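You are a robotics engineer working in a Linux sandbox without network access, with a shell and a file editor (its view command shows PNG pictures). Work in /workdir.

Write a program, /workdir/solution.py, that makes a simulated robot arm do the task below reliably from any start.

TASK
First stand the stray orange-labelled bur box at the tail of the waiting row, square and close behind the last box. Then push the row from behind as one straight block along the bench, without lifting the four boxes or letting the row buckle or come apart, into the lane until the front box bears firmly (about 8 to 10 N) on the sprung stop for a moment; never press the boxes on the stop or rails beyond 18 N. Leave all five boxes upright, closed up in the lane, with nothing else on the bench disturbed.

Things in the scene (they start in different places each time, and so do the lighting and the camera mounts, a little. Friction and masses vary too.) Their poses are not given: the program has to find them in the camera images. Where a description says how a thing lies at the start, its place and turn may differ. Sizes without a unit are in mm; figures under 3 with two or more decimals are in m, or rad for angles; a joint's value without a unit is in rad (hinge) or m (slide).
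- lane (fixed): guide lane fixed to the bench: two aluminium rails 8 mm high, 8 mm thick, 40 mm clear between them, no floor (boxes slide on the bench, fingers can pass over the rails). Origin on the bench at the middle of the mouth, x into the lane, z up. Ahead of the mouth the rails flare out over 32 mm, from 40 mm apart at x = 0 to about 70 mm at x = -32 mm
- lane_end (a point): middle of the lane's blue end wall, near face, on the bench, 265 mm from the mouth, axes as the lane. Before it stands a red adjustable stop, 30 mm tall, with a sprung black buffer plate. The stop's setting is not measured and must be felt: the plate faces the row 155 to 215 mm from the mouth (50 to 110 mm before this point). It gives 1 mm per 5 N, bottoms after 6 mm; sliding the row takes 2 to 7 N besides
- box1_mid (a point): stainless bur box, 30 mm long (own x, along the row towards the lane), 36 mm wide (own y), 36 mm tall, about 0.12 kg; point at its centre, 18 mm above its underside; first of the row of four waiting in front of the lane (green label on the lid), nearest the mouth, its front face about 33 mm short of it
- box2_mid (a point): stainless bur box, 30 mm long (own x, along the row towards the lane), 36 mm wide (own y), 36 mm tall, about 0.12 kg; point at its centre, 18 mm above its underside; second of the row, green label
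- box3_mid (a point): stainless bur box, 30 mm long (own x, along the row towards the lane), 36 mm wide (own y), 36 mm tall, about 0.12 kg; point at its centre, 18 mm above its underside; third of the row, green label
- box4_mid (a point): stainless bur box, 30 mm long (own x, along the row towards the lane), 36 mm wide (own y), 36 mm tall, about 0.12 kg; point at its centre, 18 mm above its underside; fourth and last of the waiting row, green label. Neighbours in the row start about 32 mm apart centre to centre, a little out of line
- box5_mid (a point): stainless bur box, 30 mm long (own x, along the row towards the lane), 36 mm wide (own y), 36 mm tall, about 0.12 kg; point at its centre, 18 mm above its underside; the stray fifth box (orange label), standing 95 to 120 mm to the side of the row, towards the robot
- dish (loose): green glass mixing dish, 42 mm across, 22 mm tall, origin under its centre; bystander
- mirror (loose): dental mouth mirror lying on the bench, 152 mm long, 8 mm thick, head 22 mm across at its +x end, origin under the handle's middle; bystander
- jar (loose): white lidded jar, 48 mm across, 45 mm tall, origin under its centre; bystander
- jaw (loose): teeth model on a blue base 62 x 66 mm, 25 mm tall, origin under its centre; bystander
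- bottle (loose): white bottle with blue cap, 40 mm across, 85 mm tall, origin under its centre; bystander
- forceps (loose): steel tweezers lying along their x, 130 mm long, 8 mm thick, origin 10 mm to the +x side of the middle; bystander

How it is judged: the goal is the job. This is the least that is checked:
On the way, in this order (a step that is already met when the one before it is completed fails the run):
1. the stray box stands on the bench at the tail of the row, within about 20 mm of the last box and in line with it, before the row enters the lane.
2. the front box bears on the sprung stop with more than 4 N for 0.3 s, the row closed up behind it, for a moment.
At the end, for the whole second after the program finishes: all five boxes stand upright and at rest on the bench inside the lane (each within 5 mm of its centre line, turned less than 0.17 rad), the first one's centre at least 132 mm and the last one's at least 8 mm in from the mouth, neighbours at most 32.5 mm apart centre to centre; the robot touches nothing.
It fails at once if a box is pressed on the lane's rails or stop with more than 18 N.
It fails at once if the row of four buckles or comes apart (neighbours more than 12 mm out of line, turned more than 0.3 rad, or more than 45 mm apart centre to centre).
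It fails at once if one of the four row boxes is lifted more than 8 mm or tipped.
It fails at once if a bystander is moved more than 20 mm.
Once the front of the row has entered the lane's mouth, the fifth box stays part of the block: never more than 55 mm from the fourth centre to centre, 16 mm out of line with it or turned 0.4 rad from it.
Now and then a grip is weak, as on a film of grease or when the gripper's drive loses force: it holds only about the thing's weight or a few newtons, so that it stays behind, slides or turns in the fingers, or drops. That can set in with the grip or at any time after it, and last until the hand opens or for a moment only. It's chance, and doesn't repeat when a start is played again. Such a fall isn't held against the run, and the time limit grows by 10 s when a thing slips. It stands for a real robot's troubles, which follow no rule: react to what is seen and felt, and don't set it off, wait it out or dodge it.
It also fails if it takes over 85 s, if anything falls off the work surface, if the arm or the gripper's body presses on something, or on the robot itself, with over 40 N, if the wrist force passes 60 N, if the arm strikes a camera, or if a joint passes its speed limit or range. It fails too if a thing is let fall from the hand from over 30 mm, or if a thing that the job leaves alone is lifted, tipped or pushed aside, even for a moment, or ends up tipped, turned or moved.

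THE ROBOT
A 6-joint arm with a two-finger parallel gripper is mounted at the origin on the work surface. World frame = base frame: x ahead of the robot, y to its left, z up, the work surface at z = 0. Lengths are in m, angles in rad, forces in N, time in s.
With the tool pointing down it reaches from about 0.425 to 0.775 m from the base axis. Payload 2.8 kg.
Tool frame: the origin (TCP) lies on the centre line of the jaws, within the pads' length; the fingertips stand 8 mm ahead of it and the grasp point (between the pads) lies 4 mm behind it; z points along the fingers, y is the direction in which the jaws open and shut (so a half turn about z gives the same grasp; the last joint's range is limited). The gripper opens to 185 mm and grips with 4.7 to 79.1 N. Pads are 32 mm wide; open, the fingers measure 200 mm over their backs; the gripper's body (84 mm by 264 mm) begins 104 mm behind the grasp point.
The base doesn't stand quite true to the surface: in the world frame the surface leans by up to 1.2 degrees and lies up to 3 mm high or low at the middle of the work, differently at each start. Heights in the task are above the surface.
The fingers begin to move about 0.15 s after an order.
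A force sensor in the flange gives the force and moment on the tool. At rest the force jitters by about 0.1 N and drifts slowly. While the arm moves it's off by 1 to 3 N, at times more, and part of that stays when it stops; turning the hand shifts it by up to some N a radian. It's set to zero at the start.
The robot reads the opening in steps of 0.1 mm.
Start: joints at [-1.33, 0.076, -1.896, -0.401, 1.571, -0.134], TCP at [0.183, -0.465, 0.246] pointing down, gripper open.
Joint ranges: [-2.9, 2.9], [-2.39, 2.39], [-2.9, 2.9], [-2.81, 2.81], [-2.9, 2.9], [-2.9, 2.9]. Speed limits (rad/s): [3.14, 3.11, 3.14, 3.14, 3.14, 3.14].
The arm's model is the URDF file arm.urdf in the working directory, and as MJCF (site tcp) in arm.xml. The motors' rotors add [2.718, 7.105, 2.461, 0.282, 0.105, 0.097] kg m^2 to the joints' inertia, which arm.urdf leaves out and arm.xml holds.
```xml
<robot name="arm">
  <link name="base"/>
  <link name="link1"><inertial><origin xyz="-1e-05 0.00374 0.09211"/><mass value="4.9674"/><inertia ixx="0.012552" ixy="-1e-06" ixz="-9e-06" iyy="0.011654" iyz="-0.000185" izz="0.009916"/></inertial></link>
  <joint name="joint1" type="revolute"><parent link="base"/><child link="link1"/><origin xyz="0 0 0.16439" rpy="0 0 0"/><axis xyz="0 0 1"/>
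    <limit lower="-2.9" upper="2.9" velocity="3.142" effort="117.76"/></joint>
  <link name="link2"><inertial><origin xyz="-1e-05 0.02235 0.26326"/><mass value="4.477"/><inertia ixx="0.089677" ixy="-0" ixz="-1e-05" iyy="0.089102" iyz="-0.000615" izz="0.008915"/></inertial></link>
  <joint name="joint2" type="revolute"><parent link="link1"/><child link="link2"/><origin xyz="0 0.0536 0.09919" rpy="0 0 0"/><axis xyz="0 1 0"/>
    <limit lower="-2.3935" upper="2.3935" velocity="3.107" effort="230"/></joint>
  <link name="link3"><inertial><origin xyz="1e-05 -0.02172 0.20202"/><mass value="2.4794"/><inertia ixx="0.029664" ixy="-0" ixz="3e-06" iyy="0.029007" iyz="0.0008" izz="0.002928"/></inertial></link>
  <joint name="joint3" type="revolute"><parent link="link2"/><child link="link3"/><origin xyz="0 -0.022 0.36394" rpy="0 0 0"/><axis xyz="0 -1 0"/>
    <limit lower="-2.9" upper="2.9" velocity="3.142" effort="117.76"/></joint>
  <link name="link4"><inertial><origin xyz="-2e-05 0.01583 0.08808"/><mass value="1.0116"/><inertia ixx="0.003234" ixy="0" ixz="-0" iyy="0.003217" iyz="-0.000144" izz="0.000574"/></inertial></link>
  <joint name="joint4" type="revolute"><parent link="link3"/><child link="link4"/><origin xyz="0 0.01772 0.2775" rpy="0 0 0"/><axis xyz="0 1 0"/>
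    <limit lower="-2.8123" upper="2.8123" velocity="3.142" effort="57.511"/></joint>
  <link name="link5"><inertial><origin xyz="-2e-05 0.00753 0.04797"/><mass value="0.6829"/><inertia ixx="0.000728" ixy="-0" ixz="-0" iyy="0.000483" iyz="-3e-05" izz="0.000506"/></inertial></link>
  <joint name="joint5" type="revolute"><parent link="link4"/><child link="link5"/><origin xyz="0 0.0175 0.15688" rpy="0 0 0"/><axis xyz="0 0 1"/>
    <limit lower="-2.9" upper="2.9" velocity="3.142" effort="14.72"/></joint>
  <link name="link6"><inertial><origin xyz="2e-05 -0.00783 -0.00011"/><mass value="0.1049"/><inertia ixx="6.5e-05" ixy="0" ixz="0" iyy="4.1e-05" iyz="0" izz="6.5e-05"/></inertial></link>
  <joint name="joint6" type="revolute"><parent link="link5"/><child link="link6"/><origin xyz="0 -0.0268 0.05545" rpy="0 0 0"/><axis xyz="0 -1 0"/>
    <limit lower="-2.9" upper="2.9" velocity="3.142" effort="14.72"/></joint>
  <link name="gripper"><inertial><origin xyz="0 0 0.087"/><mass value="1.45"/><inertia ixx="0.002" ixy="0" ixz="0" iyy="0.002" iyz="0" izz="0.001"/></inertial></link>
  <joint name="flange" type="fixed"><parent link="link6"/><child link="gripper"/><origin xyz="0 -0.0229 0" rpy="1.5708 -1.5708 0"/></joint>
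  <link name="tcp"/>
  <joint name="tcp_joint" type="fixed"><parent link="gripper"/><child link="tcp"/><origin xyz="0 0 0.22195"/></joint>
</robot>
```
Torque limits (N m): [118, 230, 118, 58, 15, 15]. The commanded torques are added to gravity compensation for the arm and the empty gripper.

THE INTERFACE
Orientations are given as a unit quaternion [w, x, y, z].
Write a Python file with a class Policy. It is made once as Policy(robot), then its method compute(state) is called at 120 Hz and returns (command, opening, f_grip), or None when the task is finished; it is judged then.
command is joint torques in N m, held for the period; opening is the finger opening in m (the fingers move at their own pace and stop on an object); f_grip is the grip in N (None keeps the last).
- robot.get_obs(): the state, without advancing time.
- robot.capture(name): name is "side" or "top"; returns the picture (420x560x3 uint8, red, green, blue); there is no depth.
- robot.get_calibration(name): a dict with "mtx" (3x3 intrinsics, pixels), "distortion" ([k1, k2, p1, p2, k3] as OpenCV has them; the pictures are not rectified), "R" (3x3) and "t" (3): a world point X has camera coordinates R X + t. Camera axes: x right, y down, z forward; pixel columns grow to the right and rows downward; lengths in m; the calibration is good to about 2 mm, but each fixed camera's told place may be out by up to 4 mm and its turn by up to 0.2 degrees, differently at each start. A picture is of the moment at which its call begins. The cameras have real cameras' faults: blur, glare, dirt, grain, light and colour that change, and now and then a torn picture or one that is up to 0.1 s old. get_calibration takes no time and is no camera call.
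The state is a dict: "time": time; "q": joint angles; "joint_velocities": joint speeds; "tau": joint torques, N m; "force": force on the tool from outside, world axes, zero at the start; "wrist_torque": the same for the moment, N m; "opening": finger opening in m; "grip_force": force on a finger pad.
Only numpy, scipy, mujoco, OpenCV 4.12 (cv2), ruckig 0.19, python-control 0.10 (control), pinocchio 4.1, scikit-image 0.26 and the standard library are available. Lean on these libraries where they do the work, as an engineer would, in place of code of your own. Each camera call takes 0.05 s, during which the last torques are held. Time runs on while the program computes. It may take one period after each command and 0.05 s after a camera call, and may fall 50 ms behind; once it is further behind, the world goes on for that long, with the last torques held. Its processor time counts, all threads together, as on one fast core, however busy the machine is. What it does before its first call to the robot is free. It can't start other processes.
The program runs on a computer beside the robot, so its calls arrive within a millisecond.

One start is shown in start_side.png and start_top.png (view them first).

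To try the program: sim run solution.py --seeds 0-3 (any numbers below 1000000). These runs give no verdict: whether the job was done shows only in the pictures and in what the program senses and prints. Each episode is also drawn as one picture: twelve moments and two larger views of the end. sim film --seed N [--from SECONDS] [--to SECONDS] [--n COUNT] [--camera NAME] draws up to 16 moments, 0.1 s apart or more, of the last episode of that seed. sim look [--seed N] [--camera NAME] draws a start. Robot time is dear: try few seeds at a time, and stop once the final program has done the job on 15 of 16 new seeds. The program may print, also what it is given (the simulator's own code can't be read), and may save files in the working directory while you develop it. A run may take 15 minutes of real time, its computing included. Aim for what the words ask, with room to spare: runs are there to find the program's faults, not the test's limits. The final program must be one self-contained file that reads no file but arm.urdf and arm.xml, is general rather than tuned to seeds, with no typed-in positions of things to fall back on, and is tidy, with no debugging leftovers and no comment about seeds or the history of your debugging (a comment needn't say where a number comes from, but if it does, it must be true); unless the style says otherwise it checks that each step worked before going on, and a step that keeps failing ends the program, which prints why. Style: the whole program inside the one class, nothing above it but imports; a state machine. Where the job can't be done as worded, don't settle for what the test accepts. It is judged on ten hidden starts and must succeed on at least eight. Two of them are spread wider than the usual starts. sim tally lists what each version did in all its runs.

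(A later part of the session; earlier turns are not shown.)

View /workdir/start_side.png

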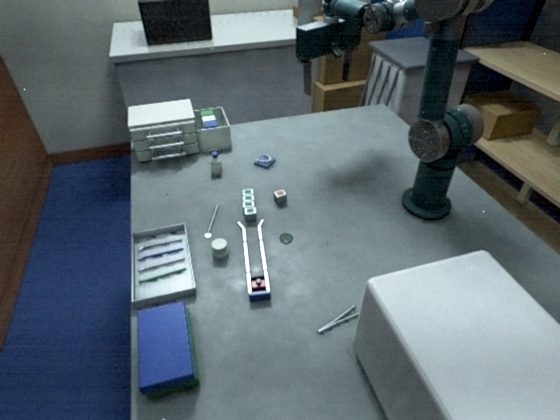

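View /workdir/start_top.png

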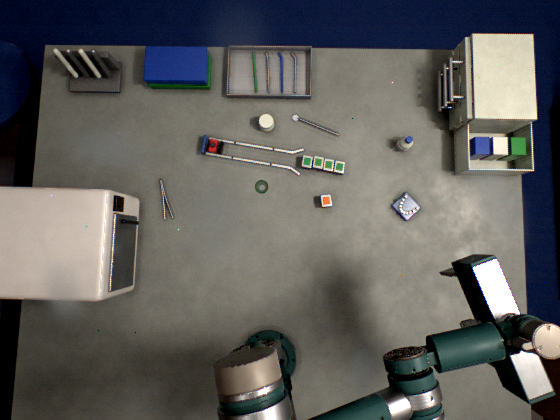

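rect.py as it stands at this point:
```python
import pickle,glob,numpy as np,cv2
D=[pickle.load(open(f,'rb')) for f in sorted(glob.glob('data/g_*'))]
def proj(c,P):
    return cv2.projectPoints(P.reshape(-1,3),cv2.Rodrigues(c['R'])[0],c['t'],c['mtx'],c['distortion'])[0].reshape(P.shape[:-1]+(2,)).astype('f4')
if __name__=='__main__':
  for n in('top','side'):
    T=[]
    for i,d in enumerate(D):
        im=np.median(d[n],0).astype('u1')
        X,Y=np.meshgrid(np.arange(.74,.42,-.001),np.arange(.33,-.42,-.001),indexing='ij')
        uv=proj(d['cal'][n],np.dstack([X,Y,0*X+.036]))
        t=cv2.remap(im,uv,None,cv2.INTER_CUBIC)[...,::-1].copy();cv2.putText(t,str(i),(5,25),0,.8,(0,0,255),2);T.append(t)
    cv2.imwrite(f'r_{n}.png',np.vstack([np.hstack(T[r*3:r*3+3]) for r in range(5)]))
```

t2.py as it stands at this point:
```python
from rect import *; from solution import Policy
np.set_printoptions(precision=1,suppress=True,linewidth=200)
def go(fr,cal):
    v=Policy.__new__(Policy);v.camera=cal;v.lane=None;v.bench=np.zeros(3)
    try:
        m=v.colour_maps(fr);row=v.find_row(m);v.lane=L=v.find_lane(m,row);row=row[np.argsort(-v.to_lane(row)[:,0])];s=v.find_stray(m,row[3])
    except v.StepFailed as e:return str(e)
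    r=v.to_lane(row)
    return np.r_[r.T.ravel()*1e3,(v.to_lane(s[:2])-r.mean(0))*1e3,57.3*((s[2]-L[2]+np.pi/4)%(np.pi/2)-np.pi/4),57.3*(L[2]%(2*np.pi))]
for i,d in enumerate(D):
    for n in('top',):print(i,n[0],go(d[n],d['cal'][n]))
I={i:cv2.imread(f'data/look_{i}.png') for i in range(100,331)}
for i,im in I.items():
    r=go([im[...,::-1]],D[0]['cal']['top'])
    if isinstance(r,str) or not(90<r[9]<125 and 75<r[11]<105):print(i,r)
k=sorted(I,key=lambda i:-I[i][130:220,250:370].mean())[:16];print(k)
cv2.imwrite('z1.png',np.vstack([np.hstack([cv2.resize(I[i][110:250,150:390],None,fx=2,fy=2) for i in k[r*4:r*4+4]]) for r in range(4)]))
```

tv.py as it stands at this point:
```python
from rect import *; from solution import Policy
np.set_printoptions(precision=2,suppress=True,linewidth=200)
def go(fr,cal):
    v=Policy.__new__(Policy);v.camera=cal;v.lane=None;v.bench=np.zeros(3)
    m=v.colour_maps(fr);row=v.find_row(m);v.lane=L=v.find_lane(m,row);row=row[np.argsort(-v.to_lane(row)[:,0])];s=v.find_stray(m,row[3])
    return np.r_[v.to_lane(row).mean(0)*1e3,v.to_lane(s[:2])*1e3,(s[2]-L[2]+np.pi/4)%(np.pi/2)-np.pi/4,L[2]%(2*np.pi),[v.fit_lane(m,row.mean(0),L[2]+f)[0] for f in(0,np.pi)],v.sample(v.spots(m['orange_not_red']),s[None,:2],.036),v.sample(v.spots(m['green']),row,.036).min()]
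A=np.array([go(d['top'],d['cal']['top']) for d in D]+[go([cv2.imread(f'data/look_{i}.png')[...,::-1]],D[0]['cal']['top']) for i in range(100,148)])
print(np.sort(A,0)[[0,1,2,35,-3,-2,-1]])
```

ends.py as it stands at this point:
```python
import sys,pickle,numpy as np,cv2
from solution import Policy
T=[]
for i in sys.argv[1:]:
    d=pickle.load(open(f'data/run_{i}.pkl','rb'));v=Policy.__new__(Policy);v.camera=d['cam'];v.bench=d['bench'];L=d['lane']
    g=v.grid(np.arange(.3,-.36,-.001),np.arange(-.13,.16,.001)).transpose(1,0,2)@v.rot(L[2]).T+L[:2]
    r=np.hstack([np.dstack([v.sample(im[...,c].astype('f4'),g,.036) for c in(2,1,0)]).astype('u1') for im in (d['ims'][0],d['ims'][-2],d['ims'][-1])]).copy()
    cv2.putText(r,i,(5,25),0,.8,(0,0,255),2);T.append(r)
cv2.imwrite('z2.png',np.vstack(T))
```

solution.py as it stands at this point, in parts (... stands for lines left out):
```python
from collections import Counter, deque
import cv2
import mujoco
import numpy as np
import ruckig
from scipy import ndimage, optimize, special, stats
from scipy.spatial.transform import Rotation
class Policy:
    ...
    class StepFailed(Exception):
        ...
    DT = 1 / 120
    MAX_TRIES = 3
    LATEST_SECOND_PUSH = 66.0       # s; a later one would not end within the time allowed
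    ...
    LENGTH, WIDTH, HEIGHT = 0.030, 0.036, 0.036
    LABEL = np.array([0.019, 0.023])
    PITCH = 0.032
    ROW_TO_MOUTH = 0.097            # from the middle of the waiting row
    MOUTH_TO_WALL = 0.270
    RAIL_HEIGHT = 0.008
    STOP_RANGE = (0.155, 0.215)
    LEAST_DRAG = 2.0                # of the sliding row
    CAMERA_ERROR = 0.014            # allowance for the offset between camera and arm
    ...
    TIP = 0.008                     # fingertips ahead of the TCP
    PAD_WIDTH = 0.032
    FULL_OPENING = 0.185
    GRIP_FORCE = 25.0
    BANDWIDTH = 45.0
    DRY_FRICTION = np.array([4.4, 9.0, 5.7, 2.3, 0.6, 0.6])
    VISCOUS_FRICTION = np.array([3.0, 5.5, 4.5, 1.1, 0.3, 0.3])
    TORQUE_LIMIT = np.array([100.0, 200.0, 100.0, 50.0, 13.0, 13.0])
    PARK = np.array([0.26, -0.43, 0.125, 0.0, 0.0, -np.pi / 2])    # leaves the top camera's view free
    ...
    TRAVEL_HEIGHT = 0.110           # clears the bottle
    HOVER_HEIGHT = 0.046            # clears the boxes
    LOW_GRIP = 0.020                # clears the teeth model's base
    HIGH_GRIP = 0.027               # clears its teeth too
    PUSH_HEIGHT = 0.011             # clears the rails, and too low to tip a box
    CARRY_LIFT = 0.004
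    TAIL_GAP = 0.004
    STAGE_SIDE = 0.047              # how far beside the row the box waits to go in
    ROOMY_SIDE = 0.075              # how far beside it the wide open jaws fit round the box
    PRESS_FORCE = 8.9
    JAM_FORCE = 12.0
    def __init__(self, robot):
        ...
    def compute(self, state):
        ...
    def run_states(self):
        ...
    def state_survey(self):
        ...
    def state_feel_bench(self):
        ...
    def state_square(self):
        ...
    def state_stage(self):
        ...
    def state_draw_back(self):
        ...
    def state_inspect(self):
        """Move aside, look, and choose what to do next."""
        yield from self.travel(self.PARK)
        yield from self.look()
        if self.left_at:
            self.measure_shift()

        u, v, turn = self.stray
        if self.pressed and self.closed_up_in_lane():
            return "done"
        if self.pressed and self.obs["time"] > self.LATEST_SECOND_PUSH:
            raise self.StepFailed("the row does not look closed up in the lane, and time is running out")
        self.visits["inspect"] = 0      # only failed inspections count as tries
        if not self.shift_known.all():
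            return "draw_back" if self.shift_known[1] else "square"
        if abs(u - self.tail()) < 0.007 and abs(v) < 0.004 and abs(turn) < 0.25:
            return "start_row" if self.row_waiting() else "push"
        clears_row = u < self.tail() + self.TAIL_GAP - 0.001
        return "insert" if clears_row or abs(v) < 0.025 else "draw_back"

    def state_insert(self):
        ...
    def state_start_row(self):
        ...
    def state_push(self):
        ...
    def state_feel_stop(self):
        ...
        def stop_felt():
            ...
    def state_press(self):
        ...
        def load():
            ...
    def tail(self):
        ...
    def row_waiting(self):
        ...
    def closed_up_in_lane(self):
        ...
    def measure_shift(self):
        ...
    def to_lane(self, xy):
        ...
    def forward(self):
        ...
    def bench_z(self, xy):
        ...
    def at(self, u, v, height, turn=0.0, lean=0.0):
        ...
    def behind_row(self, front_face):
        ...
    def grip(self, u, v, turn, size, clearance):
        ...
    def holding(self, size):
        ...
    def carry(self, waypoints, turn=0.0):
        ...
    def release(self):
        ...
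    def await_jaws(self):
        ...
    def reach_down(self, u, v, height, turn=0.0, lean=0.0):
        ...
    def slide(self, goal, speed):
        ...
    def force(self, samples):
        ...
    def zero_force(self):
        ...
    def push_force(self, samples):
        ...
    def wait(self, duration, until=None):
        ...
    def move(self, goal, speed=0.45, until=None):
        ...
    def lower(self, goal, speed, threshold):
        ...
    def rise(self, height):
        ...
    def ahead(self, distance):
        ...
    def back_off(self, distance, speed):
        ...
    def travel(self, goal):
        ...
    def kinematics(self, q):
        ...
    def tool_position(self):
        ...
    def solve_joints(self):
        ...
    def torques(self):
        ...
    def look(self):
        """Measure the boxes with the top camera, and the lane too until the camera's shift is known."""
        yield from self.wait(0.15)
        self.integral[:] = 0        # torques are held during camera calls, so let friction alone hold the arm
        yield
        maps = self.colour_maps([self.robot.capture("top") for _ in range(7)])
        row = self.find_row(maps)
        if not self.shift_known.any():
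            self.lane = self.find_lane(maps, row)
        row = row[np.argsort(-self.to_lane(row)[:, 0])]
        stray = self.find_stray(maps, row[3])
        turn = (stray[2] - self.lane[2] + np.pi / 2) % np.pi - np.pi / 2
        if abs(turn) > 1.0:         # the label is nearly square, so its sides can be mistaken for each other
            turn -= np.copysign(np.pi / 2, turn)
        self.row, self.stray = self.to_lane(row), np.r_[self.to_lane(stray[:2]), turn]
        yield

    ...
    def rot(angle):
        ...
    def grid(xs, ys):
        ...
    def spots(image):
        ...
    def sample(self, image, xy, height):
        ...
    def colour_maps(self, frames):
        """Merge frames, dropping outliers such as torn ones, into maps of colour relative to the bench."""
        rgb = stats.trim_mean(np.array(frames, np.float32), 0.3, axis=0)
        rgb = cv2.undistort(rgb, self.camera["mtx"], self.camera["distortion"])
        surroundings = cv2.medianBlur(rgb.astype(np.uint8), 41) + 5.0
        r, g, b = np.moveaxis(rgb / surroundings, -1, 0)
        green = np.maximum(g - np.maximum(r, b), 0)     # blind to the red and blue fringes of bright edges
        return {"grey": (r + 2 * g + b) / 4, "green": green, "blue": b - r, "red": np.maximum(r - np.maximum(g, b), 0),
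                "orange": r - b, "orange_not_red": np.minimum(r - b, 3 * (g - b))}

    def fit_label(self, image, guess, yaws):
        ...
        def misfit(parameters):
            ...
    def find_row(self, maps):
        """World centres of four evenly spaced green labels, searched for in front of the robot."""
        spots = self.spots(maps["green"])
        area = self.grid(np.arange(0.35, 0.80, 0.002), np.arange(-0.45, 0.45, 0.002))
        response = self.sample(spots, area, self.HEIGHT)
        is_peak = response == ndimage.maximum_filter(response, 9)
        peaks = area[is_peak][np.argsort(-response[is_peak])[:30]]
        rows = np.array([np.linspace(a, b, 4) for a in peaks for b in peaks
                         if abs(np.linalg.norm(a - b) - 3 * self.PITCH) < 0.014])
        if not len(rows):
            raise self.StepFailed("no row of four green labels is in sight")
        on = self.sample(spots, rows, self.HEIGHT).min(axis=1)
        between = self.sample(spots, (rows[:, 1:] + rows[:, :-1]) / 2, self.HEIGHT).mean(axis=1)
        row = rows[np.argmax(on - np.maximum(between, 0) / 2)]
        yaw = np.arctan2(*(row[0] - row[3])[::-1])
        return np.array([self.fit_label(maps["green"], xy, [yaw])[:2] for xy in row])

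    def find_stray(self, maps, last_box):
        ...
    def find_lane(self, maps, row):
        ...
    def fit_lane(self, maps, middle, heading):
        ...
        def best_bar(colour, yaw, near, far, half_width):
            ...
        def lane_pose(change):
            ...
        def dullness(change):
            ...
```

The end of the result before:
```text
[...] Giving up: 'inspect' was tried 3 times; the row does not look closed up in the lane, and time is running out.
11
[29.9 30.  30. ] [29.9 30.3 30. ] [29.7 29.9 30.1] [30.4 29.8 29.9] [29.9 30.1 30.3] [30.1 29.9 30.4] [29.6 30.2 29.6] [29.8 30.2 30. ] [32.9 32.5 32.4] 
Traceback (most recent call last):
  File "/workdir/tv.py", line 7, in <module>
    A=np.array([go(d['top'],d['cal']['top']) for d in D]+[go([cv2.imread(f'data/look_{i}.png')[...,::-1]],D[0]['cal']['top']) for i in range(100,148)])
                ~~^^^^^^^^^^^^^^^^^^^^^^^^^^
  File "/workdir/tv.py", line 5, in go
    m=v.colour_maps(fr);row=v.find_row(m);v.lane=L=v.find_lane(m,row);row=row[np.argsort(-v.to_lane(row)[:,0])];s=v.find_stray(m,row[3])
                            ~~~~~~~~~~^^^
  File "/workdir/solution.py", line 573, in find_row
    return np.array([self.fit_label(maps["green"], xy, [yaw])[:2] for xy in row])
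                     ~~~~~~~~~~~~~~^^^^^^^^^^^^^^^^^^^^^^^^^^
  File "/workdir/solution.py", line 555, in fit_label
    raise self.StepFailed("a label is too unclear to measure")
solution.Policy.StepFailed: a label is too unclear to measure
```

```bash
cd /workdir; cat > t3.py <<'E'
from rect import *; from solution import Policy
d=D[23];v=Policy.__new__(Policy);v.camera=d['cal']['top'];v.lane=None;v.bench=np.zeros(3)
m=v.colour_maps(d['top'])
def f(im,g,y):
    try:r=Policy.fit_label(v,im,g,y)
    except Exception as e:r=e
    print(proj(v.camera,np.r_[g,.036][None]),r);return np.r_[g,0]
v.fit_label=f;v.find_row(m)
np.set_printoptions(linewidth=250,threshold=9999);print((m['green'][159:177,238:266]*100).astype(int))
print([fr[166,246].tolist() for fr in d['top']])
E
python t3.py
```

```text
[[171.6709   92.36884]] a label is too unclear to measure
[[161.19434  92.29265]] a label is too unclear to measure
[[150.71921  92.21647]] a label is too unclear to measure
[[140.24548   92.140305]] [0.80038451 0.3571415  0.00609118]
[[ 0  0  0  0  0  0  0  0  0  0  0  0  0  0  0  0  0  0  0  0  0  0  0  0  0  0  0  0]
 [ 0  0  0  0  0  0  0  0  0  0  0  0  0  0  0  0  0  0  0  0  0  0  0  0  0  0  0  0]
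 [ 0  0  0  0  0  0  0  0  0  0  0  0  0  0  0  0  0  0  0  0  0  0  0  0  0  0  0  0]
 [ 0  0  0  0  0  0  0  0  0  0  0  0  0  0  0  0  0  0  0  3  5  0  0  0  0  0  0  0]
 [ 0  0  0  0  0  0  0  0  0  0  0  0  0  0  0  0  0  5  7  8  7  0  0  0  0  0  0  0]
 [ 0  0  0  0  0  0  0  0  0  1  0  0  0  0  0  0  0  7  8  8  7  0  0  0  0  0  0  0]
 [ 0  0  0  0  0  0  3  4  3  3  0  0  0  0  0  0  0  7  9  9  9  0  0  0  0  0  0  0]
 [ 0  0  0  0  0  0  4  4  4  4  0  0  0  0  0  0  0 10  9  9  9  0  0  0  0  0  0  0]
 [ 0  0  0  0  0  0  5  6  6  6  1  0  0  0  0  0  0  0  0  0  0  0  0  0  0  0  0  0]
 [ 0  0  0  0  0  0  4  7  7  7  6  0  0  0  0  0  0  0  0  0  0  0  0  0  0  0  0  0]
 [ 0  0  0  0  0  0  0  0  0  0  0  0  0  0  0  0  0  0  0  0  0  0  0  0  0  0  0  0]
 [ 0  0  0  0  0  0  0  0  0  0  0  0  0  0  0  0  0  0  0  0  0  0  0  0  0  0  0  0]
 [ 0  0  0  0  0  0  0  0  0  0  0  0  0  0  0  0  0  0  0  0  0  0  0  0  4  0  0  0]
 [ 0  0  0  0  0  0  0  0  0  0  0  0  0  0  0  0  0  0  0  0  0  0  0  0  0  0  0  0]
 [ 0  0  0  0  0  0  0  0  0  0  0  0  0  0  0  0  0  0  0  0  0  0  0  0  0  0  0  0]
 [ 0  0  0  0  0  0  0  0  0  0  0  0  0  0  0  0  0  0  0  0  0  0  0  0  0  0  0  0]
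 [ 0  0  0  0  0  0  3  0  0  0  0  0  0  0  0  0  0  0  0  0  0  0  0  0  0  0  0  0]
 [ 0  0  0  0  0  0  1  0  0  0  0  0  0  0  0  0  0  0  0  0  0  0  0  0  0  0  0  0]]
[[239, 255, 237], [255, 255, 255], [255, 255, 253], [199, 255, 199], [196, 255, 195], [236, 255, 233], [255, 255, 255]]
```

```bash
cd /workdir; cat > ed6.py <<'E'
s=open('solution.py').read()
def R(a,b):
    global s
    assert s.count(a)==1,(s.count(a),a);s=s.replace(a,b)
R("on - np.maximum(between, 0) / 2","on - 1.5 * np.maximum(between, 0)")
R("for _ in range(7)]","for _ in range(9)]")
R('''"""Merge frames, dropping outliers such as torn ones, into maps of colour relative to the bench."""
        rgb = stats.trim_mean(np.array(frames, np.float32), 0.3, axis=0)''','''"""Maps of colour relative to the bench, from the least overexposed frames, ignoring a torn one."""
        frames = sorted(frames, key=lambda frame: np.count_nonzero(frame > 250))[:5]
        rgb = stats.trim_mean(np.array(frames, np.float32), 0.2, axis=0)''')
open('solution.py','w').write(s)
E
python ed6.py; python t2.py | tail -8; python tv.py
python - <<'E'
from solution import *
import glob,pickle
np.set_printoptions(precision=2,suppress=True,linewidth=200)
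p=Policy.__new__(Policy)
for f in glob.glob('data/run_*'):
    d=pickle.load(open(f,'rb'));p.camera=d['cam'];p.bench=d['bench'];p.lane=d['lane'];m=p.colour_maps(d['ims'][-1:]);r=p.find_row(m);sp=p.spots(m['green'])
    print(np.diff(np.sort(p.to_lane(r)[:,0]))*1e3,p.sample(sp,r,.036),p.sample(sp,(r[1:]+r[:-1])/2,.036))
E
cat solution.py devtail.py > dev.py; sim run dev.py --seeds 3005-3007 | grep -v drawn | tee o.txt
cat solution.py devtail.py > inj_b.py; cat >> inj_b.py <<E
_Q=Policy
class Policy(_Q):
    t0=None
    def carry(s,w,*a):
        if s.t0 is None:s.t0=s.obs['time']
        return (yield from super().carry(w,*a))
    def holding(s,z): return True if s.t0 and s.obs['time']-s.t0<1.3 else super().holding(z)
    def compute(s,st):
        o=super().compute(st)
        if o and s.t0 and .45<st['time']-s.t0<1.0:return o[0],.07,o[2]
        return o
E
sim run inj_b.py --seeds 4 | grep -v drawn| tee -a o.txt;  I=$(grep ' id ' o.txt | awk '{print $2}'); python ends.py $I
```

View /workdir/z2.png

```text
19 t [ -48.2  -80.1 -112.8 -145.9    1.8    2.3   -1.3   -0.6   43.9  112.9   -9.9   99.4]
20 t [ -48.1  -80.6 -112.8 -145.3    0.6    0.1    1.    -3.1  -35.2  105.    -8.6   95.3]
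21 t [ -48.6  -81.5 -114.4 -146.8    1.     2.5   -1.5    2.9   37.3  105.   -12.2   92.3]
22 t [ -50.4  -82.3 -115.  -147.2    2.2   -2.4    1.9    1.3   -3.3   98.2    6.4   82.3]
23 t [ -48.   -80.5 -113.7 -145.8    1.7   -2.5    1.5   -0.7  -13.5  106.8    0.8   94.2]
24 t [ -48.2  -80.5 -113.7 -145.5    0.9   -0.2   -1.2    0.5   43.1  109.6  -24.    93.2]
239 the lane is not seen in line with the row
[239, 243, 297, 105, 231, 295, 118, 323, 267, 247, 116, 126, 168, 318, 224, 201]
[[-102.07   -2.36 -140.78   98.9    -0.42    1.4     0.15    0.      0.15    0.06]
 [-101.52   -1.95 -136.65   98.94   -0.41    1.41    0.18    0.      0.18    0.08]
 [-101.32   -1.85 -136.21   98.97   -0.39    1.41    0.2     0.      0.2     0.08]
 [ -98.03    0.08 -101.18  106.23    0.01    1.56    0.99    0.01    0.54    0.21]
 [ -95.33    1.91  -53.93  114.7     0.36    1.76    1.8     0.1     0.78    0.29]
 [ -95.1     2.3   -53.71  115.18    0.41    1.77    1.89    0.11    0.81    0.3 ]
 [ -94.39    2.34  -52.81  116.25    0.43    1.77    2.34    0.17    0.86    0.33]]
[29.86 29.95 30.05] [0.26 0.24 0.23 0.26] [-0.04 -0.04 -0.04]
[29.87 30.27 30.04] [0.25 0.24 0.24 0.25] [-0.03 -0.04 -0.04]
[29.74 29.93 30.09] [0.28 0.23 0.25 0.26] [-0.04 -0.04 -0.04]
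[30.35 29.79 29.89] [0.21 0.18 0.2  0.21] [-0.04 -0.03 -0.03]
[29.87 30.1  30.25] [0.11 0.08 0.07 0.09] [-0.02 -0.02 -0.02]
[30.07 29.88 30.37] [0.09 0.09 0.09 0.07] [-0.02 -0.02 -0.02]
[29.58 30.23 29.65] [0.18 0.18 0.18 0.18] [-0.03 -0.03 -0.03]
[29.85 30.16 29.97] [0.25 0.22 0.2  0.22] [-0.04 -0.04 -0.04]
[32.93 32.45 32.44] [0.24 0.23 0.18 0.23] [-0.05 -0.05 -0.05]
seed 3005: ran (61.98 s, 0.53 s of it while the program computed)
  peaks (forces smoothed over 0.04 s; joint_speed as a share of its limit): {'wrist_N': 10.47, 'joint_speed': 0.55}
  printed:
    id 192554
    0.8 row [ -48.1  -80.6 -113.9 -145.8    1.2   -3.5    0.2   -2. ] stray [-111.6  105.9    0.5] lane [571.1  85.8  93.7]
      setdown 0.02 True grip 25.0
    21.0 row [ -48.   -80.5 -113.7 -145.8    2.1   -2.7    1.5   -0.9] stray [-189.8   49.     9.3] lane [570.5  85.8  94.4]
    shift [ 7.8 -2.4] bench [-11.7  11.6   8.9]
    'insert' failed: the jaws closed to 39.2 mm instead of 36 mm.
    26.7 row [ -48.2  -80.6 -113.9 -145.7    1.7   -2.7    1.5   -0.6] stray [-189.9   49.     4.3] lane [570.5  85.8  94.4]
      setdown 0.01 True grip 24.4
    34.3 row [ -48.1  -80.5 -113.7 -145.7    2.    -2.5    1.7   -0.6] stray [-178.4   -0.1   -3.8] lane [570.5  85.8  94.4]
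    Held 8.8 N on the stop, besides 1.5 N of drag.
    60.7 row [188.6 158.5 128.6  99.    0.5  -2.9   1.1   0.2] stray [67.3  1.8 -2.6] lane [570.5  85.8  94.4]
    Done: five boxes stand closed up in the lane.
    survey@0.0 feel_bench@0.8 square@9.2 stage@13.5 inspect@18.8 insert@21.0 inspect@24.5 insert@26.7 inspect@32.1 start_row@34.3 push@39.4 feel_stop@47.0 press@54.5 inspect@57.9
seed 3006: ran (50.92 s, 0.47 s of it while the program computed)
  peaks (forces smoothed over 0.04 s; joint_speed as a share of its limit): {'wrist_N': 10.02, 'joint_speed': 0.56}
  printed:
    id 578879
    0.8 row [ -47.9  -80.4 -112.7 -145.8    0.4    0.3    1.1   -2.5] stray [-65.  107.3   7.8] lane [ 525.5 -126.1   87. ]
      setdown 0.11 True grip 25.0
    21.1 row [ -48.   -80.4 -112.7 -145.8    0.6    0.2    1.4   -2.7] stray [-184.9   45.4    0.2] lane [ 525.3 -126.    87. ]
    shift [ 2. -1.] bench [ 5.2  5.1 -1.2]
      setdown 0.06 True grip 25.0
    28.1 row [ -47.6  -80.3 -112.9 -146.2    0.6    0.4    1.2   -2.6] stray [-181.4    0.4   -0.9] lane [ 525.3 -126.    87. ]
    Held 8.6 N on the stop, besides 1.6 N of drag.
    49.6 row [146.4 116.   86.2  56.    0.7   0.1   1.1  -1.9] stray [26.2 -0.2  0.3] lane [ 525.3 -126.    87. ]
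    Done: five boxes stand closed up in the lane.
    survey@0.0 feel_bench@0.8 square@8.8 stage@13.3 inspect@19.1 insert@21.1 inspect@26.1 start_row@28.1 push@33.1 feel_stop@40.9 press@44.2 inspect@47.4
seed 3007: ran (53.73 s, 0.38 s of it while the program computed)
  peaks (forces smoothed over 0.04 s; joint_speed as a share of its limit): {'wrist_N': 10.28, 'joint_speed': 0.55}
  printed:
    id 211077
    0.8 row [ -48.2  -80.4 -113.7 -145.7    0.9   -0.2   -1.2    0.5] stray [-54.  109.7 -24.6] lane [550.6  89.7  93.2]
      setdown 0.03 True grip 25.0
    21.4 row [ -48.4  -80.4 -113.6 -145.7    0.8   -0.1   -1.2    0.5] stray [-181.    44.7   -4.6] lane [550.6  89.8  93.2]
    shift [-1.7  2.8] bench [  1.9 -14.6  -0.8]
      setdown 0.03 True grip 24.4
    29.0 row [ -48.3  -80.5 -113.6 -145.8    0.8   -0.2   -1.1    0.6] stray [-180.1   -0.1    3. ] lane [550.6  89.8  93.2]
    Held 8.8 N on the stop, besides 1.7 N of drag.
    52.4 row [162.5 132.4 102.6  72.2   0.7   0.3  -1.3   0.7] stray [42.2 -0.7 -0.7] lane [550.6  89.8  93.2]
    Done: five boxes stand closed up in the lane.
    survey@0.0 feel_bench@0.8 square@9.2 stage@13.3 inspect@19.2 insert@21.4 inspect@26.8 start_row@29.0 push@34.0 feel_stop@41.7 press@46.6 inspect@49.7
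3 run
seed 4: ran (64.73 s, 0.46 s of it while the program computed)
  peaks (forces smoothed over 0.04 s; joint_speed as a share of its limit): {'wrist_N': 10.57, 'joint_speed': 0.56}
  printed:
    id 429299
    0.7 row [ -46.8  -79.5 -111.8 -143.9    0.5    1.1    1.4   -3.4] stray [-54.2 107.8  -1.9] lane [588.1 -41.8  81.6]
    'stage' failed: the box slipped out of the jaws.
    19.9 row [ -46.7  -79.2 -111.4 -143.5    0.6    1.3    1.7   -3.2] stray [-90.5  92.9  -0.3] lane [587.8 -41.9  81.6]
      setdown 0.01 True grip 25.0
    31.4 row [ -46.7  -79.2 -111.6 -143.5    0.6    1.4    1.7   -3.1] stray [-181.7   47.2    0.5] lane [587.8 -41.9  81.6]
    shift [ 1.3 -3.5] bench [-11.1  -3.8   8.5]
      setdown -0.01 True grip 25.0
    38.8 row [ -46.6  -79.2 -111.5 -143.6    0.6    1.3    1.7   -3.1] stray [-177.4    0.6   -2.6] lane [587.8 -41.9  81.6]
    Held 8.9 N on the stop, besides 1.6 N of drag.
    63.4 row [177.2 147.1 117.1  87.5   0.    0.8   0.8  -2.9] stray [58.  -0.3  1.3] lane [587.8 -41.9  81.6]
    Done: five boxes stand closed up in the lane.
    survey@0.0 feel_bench@0.7 square@8.7 stage@13.0 inspect@17.9 square@19.9 stage@23.8 inspect@29.4 insert@31.4 inspect@36.6 start_row@38.8 push@43.7 feel_stop@51.3 press@57.7 inspect@61.0
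1 run
```

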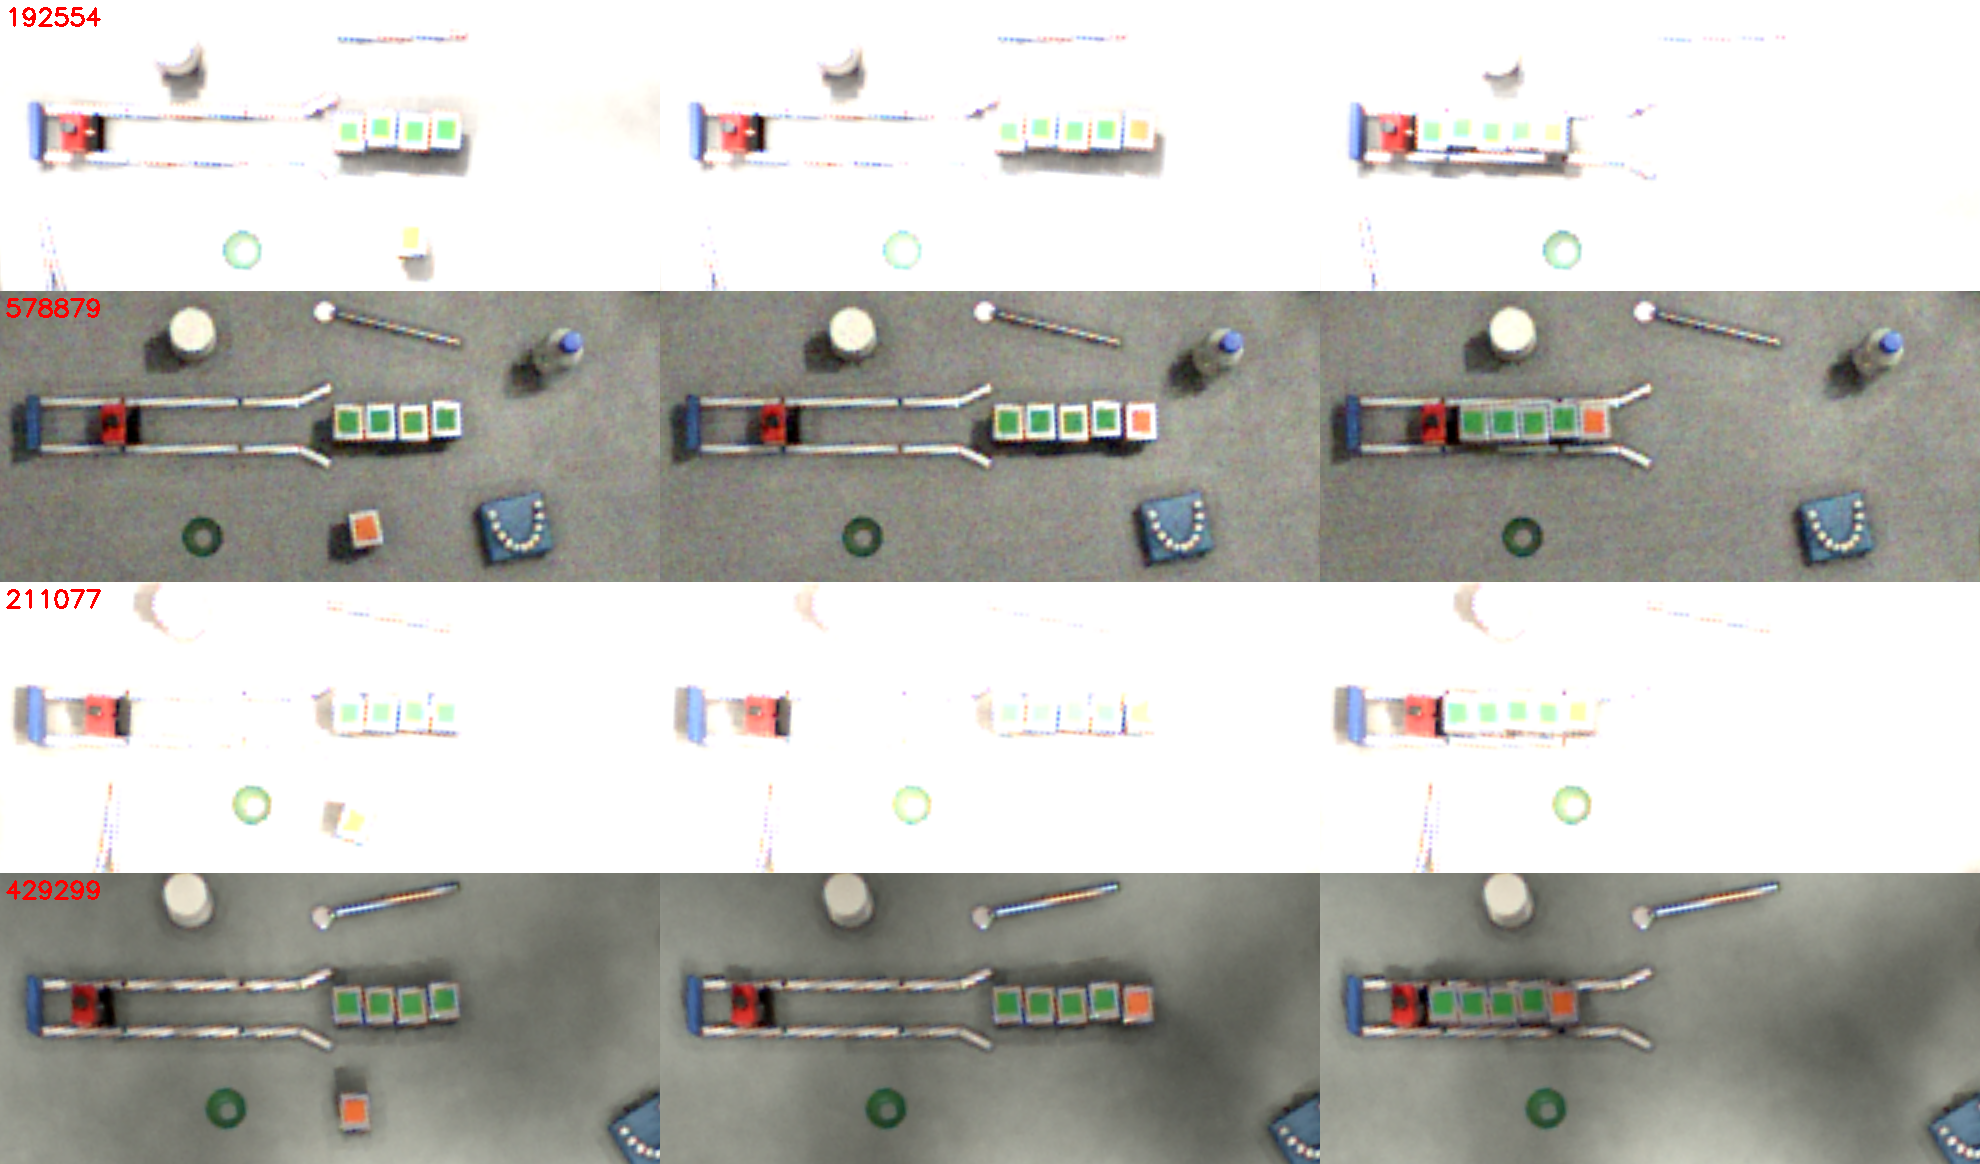

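```bash
cd /workdir; python - <<'E'
s=open('solution.py').read()
a='''            self.measure_shift()
'''
assert s.count(a)==1
s=s.replace(a,a+'''            if abs(self.stray[2]) < 0.25:
                self.stray[2] = 0.0     # the hand set it down squarer than the camera can tell
''')
open('solution.py','w').write(s)
E
cat solution.py devtail.py > inj_b.py; cat >> inj_b.py <<E
_Q=Policy
class Policy(_Q):
    t0=None
    def carry(s,w,*a):
        if s.t0 is None:s.t0=s.obs['time']
        print('  opening',s.obs['opening'])
        return (yield from super().carry(w,*a))
    def compute(s,st):
        o=super().compute(st)
        if o and s.t0 and st['time']-s.t0<.8:return o[0],.0376,o[2]
        return o
E
sim run inj_b.py --seeds 4
```

```text
seed 4: ran (60.88 s, 0.38 s of it while the program computed)
  peaks (forces smoothed over 0.04 s; joint_speed as a share of its limit): {'wrist_N': 10.52, 'joint_speed': 0.56}
  printed:
    id 429299
    0.7 row [ -46.8  -79.5 -111.8 -143.9    0.5    1.1    1.4   -3.4] stray [-54.2 107.8  -1.9] lane [588.1 -41.8  81.6]
      opening 0.03586
    The box seems to have slid in the jaws.
      setdown 3.99 False grip 24.6
    20.5 row [ -46.6  -79.2 -111.5 -143.5    0.6    1.3    1.6   -3.2] stray [-170.2   47.     5.1] lane [587.8 -41.9  81.6]
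    shift [ 0.  -3.8] bench [-12.5  -3.3   9.2]
      opening 0.030690000000000002
    The box seems to have slid in the jaws.
      setdown 2.75 False grip 25.0
    27.4 row [ -46.6  -79.1 -111.5 -143.6    0.6    1.2    1.6   -3.1] stray [-180.6   47.7    0.4] lane [587.8 -41.9  81.6]
    shift [ 1.2 -3.8] bench [-12.5  -3.3   9.2]
      opening 0.03586
      setdown 0.07 True grip 25.0
    34.8 row [ -46.6  -79.2 -111.5 -143.6    0.6    1.2    1.7   -3.1] stray [-177.8    0.4   -5.6] lane [587.8 -41.9  81.6]
    Held 8.8 N on the stop, besides 1.7 N of drag.
    59.6 row [177.1 147.1 117.1  87.4  -0.1   0.8   0.8  -2.9] stray [58.  -0.8  0.8] lane [587.8 -41.9  81.6]
    Done: five boxes stand closed up in the lane.
    survey@0.0 feel_bench@0.7 square@8.6 stage@13.0 inspect@18.4 draw_back@20.5 inspect@25.2 insert@27.4 inspect@32.6 start_row@34.8 push@39.7 feel_stop@47.4 press@53.7 inspect@57.1
seed 4 drawn, picture: /workdir/pics/film_59_4.png
1 run
```

```bash
cd /workdir; md5sum solution.py; sim run solution.py --seeds 4000-4007 | grep -v -e drawn -e printed: | sed 's/(forces.*limit)//'
```

```text
20cd41492dc782147b6e9b7df5d4e372  solution.py
seed 4000: ran (53.33 s, 0.36 s of it while the program computed)
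  peaks : {'wrist_N': 9.98, 'joint_speed': 0.55}
    Held 8.8 N on the stop, besides 1.3 N of drag.
    Done: five boxes stand closed up in the lane.
seed 4001: ran (49.86 s, 0.38 s of it while the program computed)
  peaks : {'wrist_N': 11.09, 'joint_speed': 0.56}
    Held 8.9 N on the stop, besides 1.5 N of drag.
    Done: five boxes stand closed up in the lane.
seed 4002: ran (50.22 s, 0.38 s of it while the program computed)
  peaks : {'wrist_N': 9.99, 'joint_speed': 0.56}
    Held 8.8 N on the stop, besides 1.4 N of drag.
    Done: five boxes stand closed up in the lane.
seed 4003: ran (52.73 s, 0.28 s of it while the program computed)
  peaks : {'wrist_N': 10.3, 'joint_speed': 0.56}
    Held 8.9 N on the stop, besides 1.4 N of drag.
    Done: five boxes stand closed up in the lane.
seed 4004: ran (50.6 s, 0.39 s of it while the program computed)
  peaks : {'wrist_N': 11.27, 'joint_speed': 0.57}
    Held 8.9 N on the stop, besides 1.6 N of drag.
    Done: five boxes stand closed up in the lane.
seed 4005: ran (56.6 s, 0.39 s of it while the program computed)
  peaks : {'wrist_N': 10.34, 'joint_speed': 0.55}
    Held 9.0 N on the stop, besides 1.5 N of drag.
    Done: five boxes stand closed up in the lane.
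seed 4006: ran (56.01 s, 0.37 s of it while the program computed)
  peaks : {'wrist_N': 11.28, 'joint_speed': 0.55}
    Held 9.3 N on the stop, besides 1.8 N of drag.
    Done: five boxes stand closed up in the lane.
seed 4007: ran (51.24 s, 0.36 s of it while the program computed)
  peaks : {'wrist_N': 10.5, 'joint_speed': 0.55}
    The box seems to have slid in the jaws.
    Held 8.9 N on the stop, besides 1.9 N of drag.
    Done: five boxes stand closed up in the lane.
8 run
```

```bash
cd /workdir; sim run solution.py --seeds 4008-4015 | grep -v -e drawn -e printed: | sed 's/(forces.*limit)//'; for s in $(seq 4000 4015); do f=$(sim film --seed $s --n 2 --camera top | grep -o '/workdir.*png'); cp $f data/end_$s.png; done; python -c "
import cv2;print(cv2.imread('data/end_4000.png').shape)"; sim tally solution.py
```

```text
seed 4008: ran (54.82 s, 0.39 s of it while the program computed)
  peaks : {'wrist_N': 10.32, 'joint_speed': 0.55}
    Held 9.1 N on the stop, besides 1.4 N of drag.
    Done: five boxes stand closed up in the lane.
seed 4009: ran (55.37 s, 0.38 s of it while the program computed)
  peaks : {'wrist_N': 10.6, 'joint_speed': 0.55}
    Held 8.8 N on the stop, besides 1.5 N of drag.
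    Done: five boxes stand closed up in the lane.
seed 4010: ran (51.38 s, 0.32 s of it while the program computed)
  peaks : {'wrist_N': 11.23, 'joint_speed': 0.55}
    Held 9.2 N on the stop, besides 1.5 N of drag.
    Done: five boxes stand closed up in the lane.
seed 4011: ran (55.18 s, 0.45 s of it while the program computed)
  peaks : {'wrist_N': 10.13, 'joint_speed': 0.56}
    Held 9.1 N on the stop, besides 1.4 N of drag.
    Done: five boxes stand closed up in the lane.
seed 4012: ran (62.33 s, 0.42 s of it while the program computed)
  peaks : {'wrist_N': 10.25, 'joint_speed': 0.55}
    The box seems to have slid in the jaws.
    The box seems to have slid in the jaws.
    Held 8.9 N on the stop, besides 1.6 N of drag.
    Done: five boxes stand closed up in the lane.
seed 4013: ran (55.63 s, 0.42 s of it while the program computed)
  peaks : {'wrist_N': 10.26, 'joint_speed': 0.56}
    Held 8.7 N on the stop, besides 1.5 N of drag.
    Done: five boxes stand closed up in the lane.
seed 4014: ran (55.57 s, 0.35 s of it while the program computed)
  peaks : {'wrist_N': 9.94, 'joint_speed': 0.55}
    Held 8.9 N on the stop, besides 1.4 N of drag.
    Done: five boxes stand closed up in the lane.
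seed 4015: ran (52.03 s, 0.29 s of it while the program computed)
  peaks : {'wrist_N': 11.01, 'joint_speed': 0.55}
    Held 9.0 N on the stop, besides 1.3 N of drag.
    Done: five boxes stand closed up in the lane.
8 run
(450, 1200, 3)
versions 1-3: 28 runs
version 4, probe.py: 1 runs, on seeds 0; peak wrist force 6 N, highest fall 0 mm, largest shift of a thing to be left alone 0 mm
version 5, dev.py: 2 runs, on seeds 0-1; peak wrist force 14 N, highest fall 0 mm, largest shift of a thing to be left alone 0 mm
version 6, dev.py: 4 runs, on seeds 9,105,126,137; peak wrist force 11 N, highest fall 0 mm, largest shift of a thing to be left alone 0 mm
version 7, inj_a.py: 1 runs, on seeds 3; peak wrist force 11 N, highest fall 0 mm, largest shift of a thing to be left alone 0 mm
version 8, inj_b.py: 1 runs, on seeds 4; peak wrist force 10 N, highest fall 1 mm, largest shift of a thing to be left alone 0 mm
version 9, solution.py: 8 runs, on seeds 2000-2007; peak wrist force 11 N, highest fall 0 mm, largest shift of a thing to be left alone 0 mm
version 10, solution.py: 8 runs, on seeds 3000-3007; peak wrist force 11 N, highest fall 0 mm, largest shift of a thing to be left alone 2 mm
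version 11, dev.py: 1 runs, on seeds 3006; peak wrist force 7 N, highest fall 0 mm, largest shift of a thing to be left alone 2 mm
version 12, dev.py: 3 runs, on seeds 3005-3007; peak wrist force 10 N, highest fall 0 mm, largest shift of a thing to be left alone 0 mm
version 13, inj_b.py: 1 runs, on seeds 4; peak wrist force 11 N, highest fall 1 mm, largest shift of a thing to be left alone 0 mm
version 14, inj_b.py: 1 runs, on seeds 4; peak wrist force 10 N, highest fall 0 mm, largest shift of a thing to be left alone 0 mm
version 15, solution.py as it stands: 16 runs, on seeds 4000-4015; peak wrist force 11 N, highest fall 0 mm, largest shift of a thing to be left alone 0 mm
```

```bash
cd /workdir; python -c "
import cv2,numpy as np
I=[cv2.resize(cv2.imread(f'data/end_{s}.png')[125:245,740:980],None,fx=2,fy=2,interpolation=cv2.INTER_CUBIC) for s in range(4000,4016)]
cv2.imwrite('pics/ends.png',np.vstack([np.hstack(I[r*4:r*4+4]) for r in range(4)]))"
mkdir -p dev; mv ed*.py t2.py t3.py tv.py vis.py rect.py grab.py probe.py plot.py ends.py dev.py devtail.py inj_*.py z?.png r_*.png o.txt data dev/; md5sum solution.py; grep -n -i -E "seed|debug|open\(" solution.py; ls
```

View /workdir/pics/ends.png

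```text
20cd41492dc782147b6e9b7df5d4e372  solution.py
arm.urdf
arm.xml
dev
pics
solution.py
start_side.png
start_top.png
```

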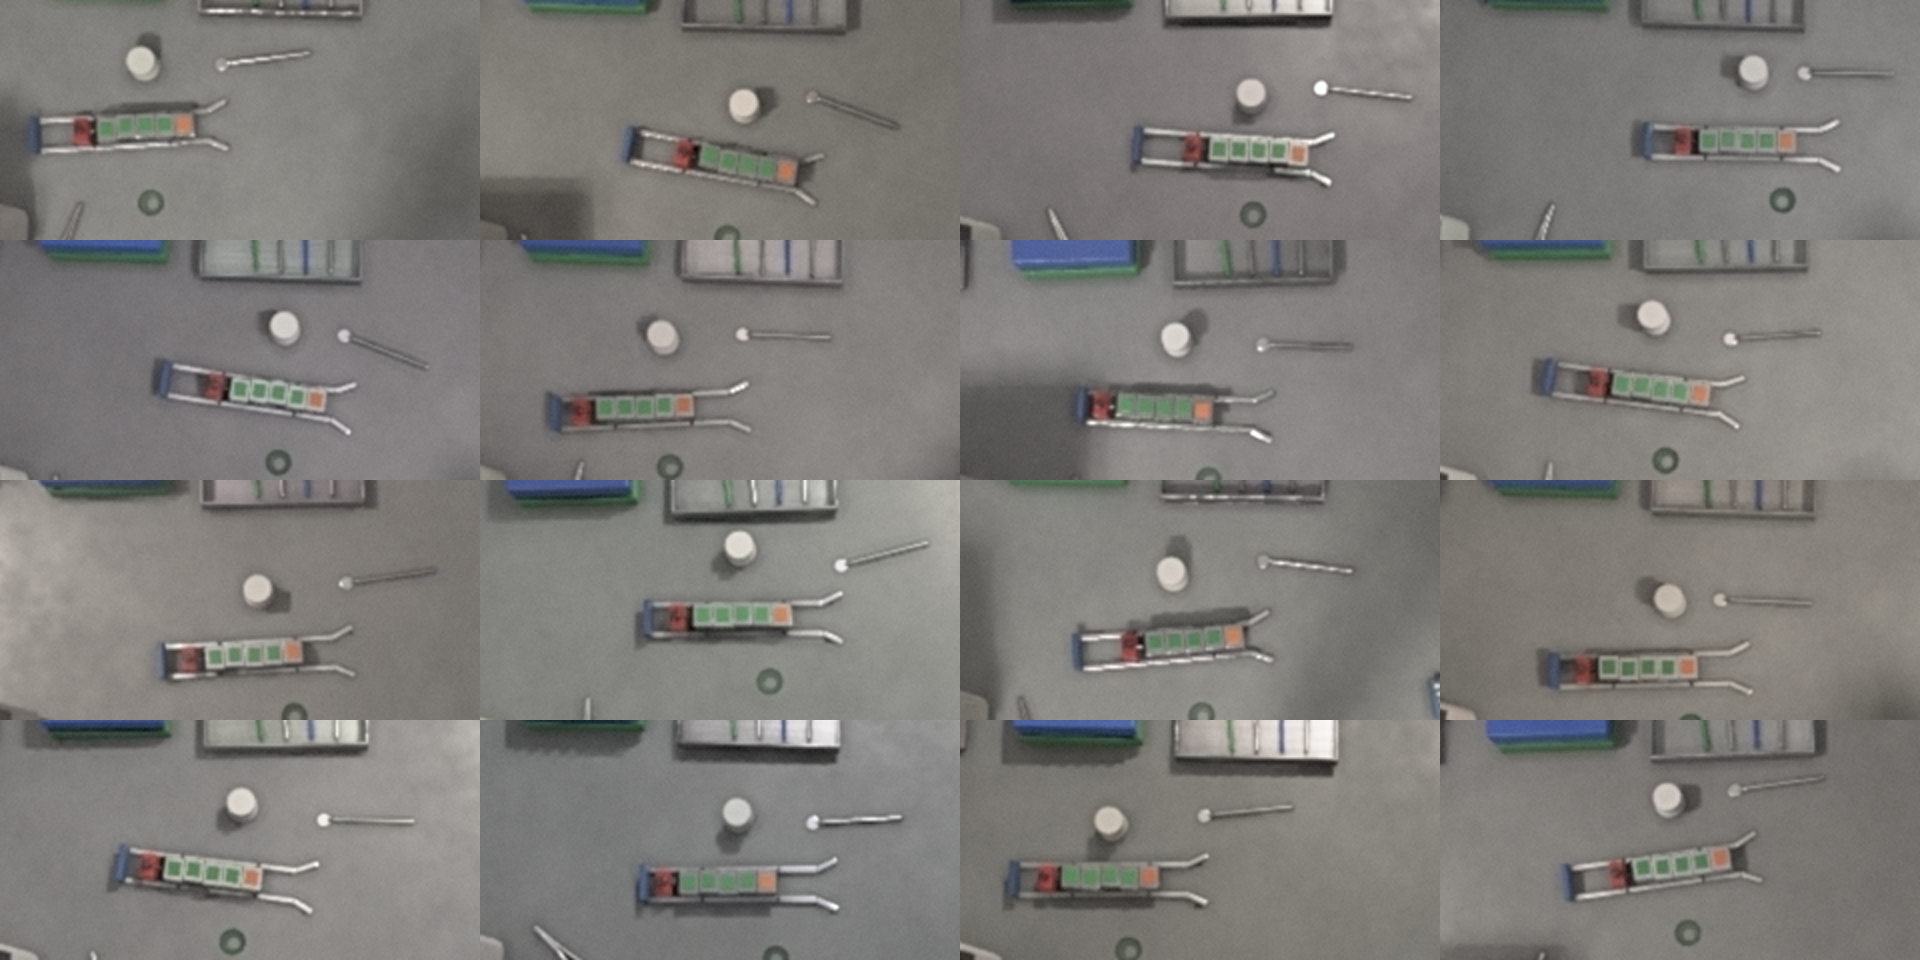

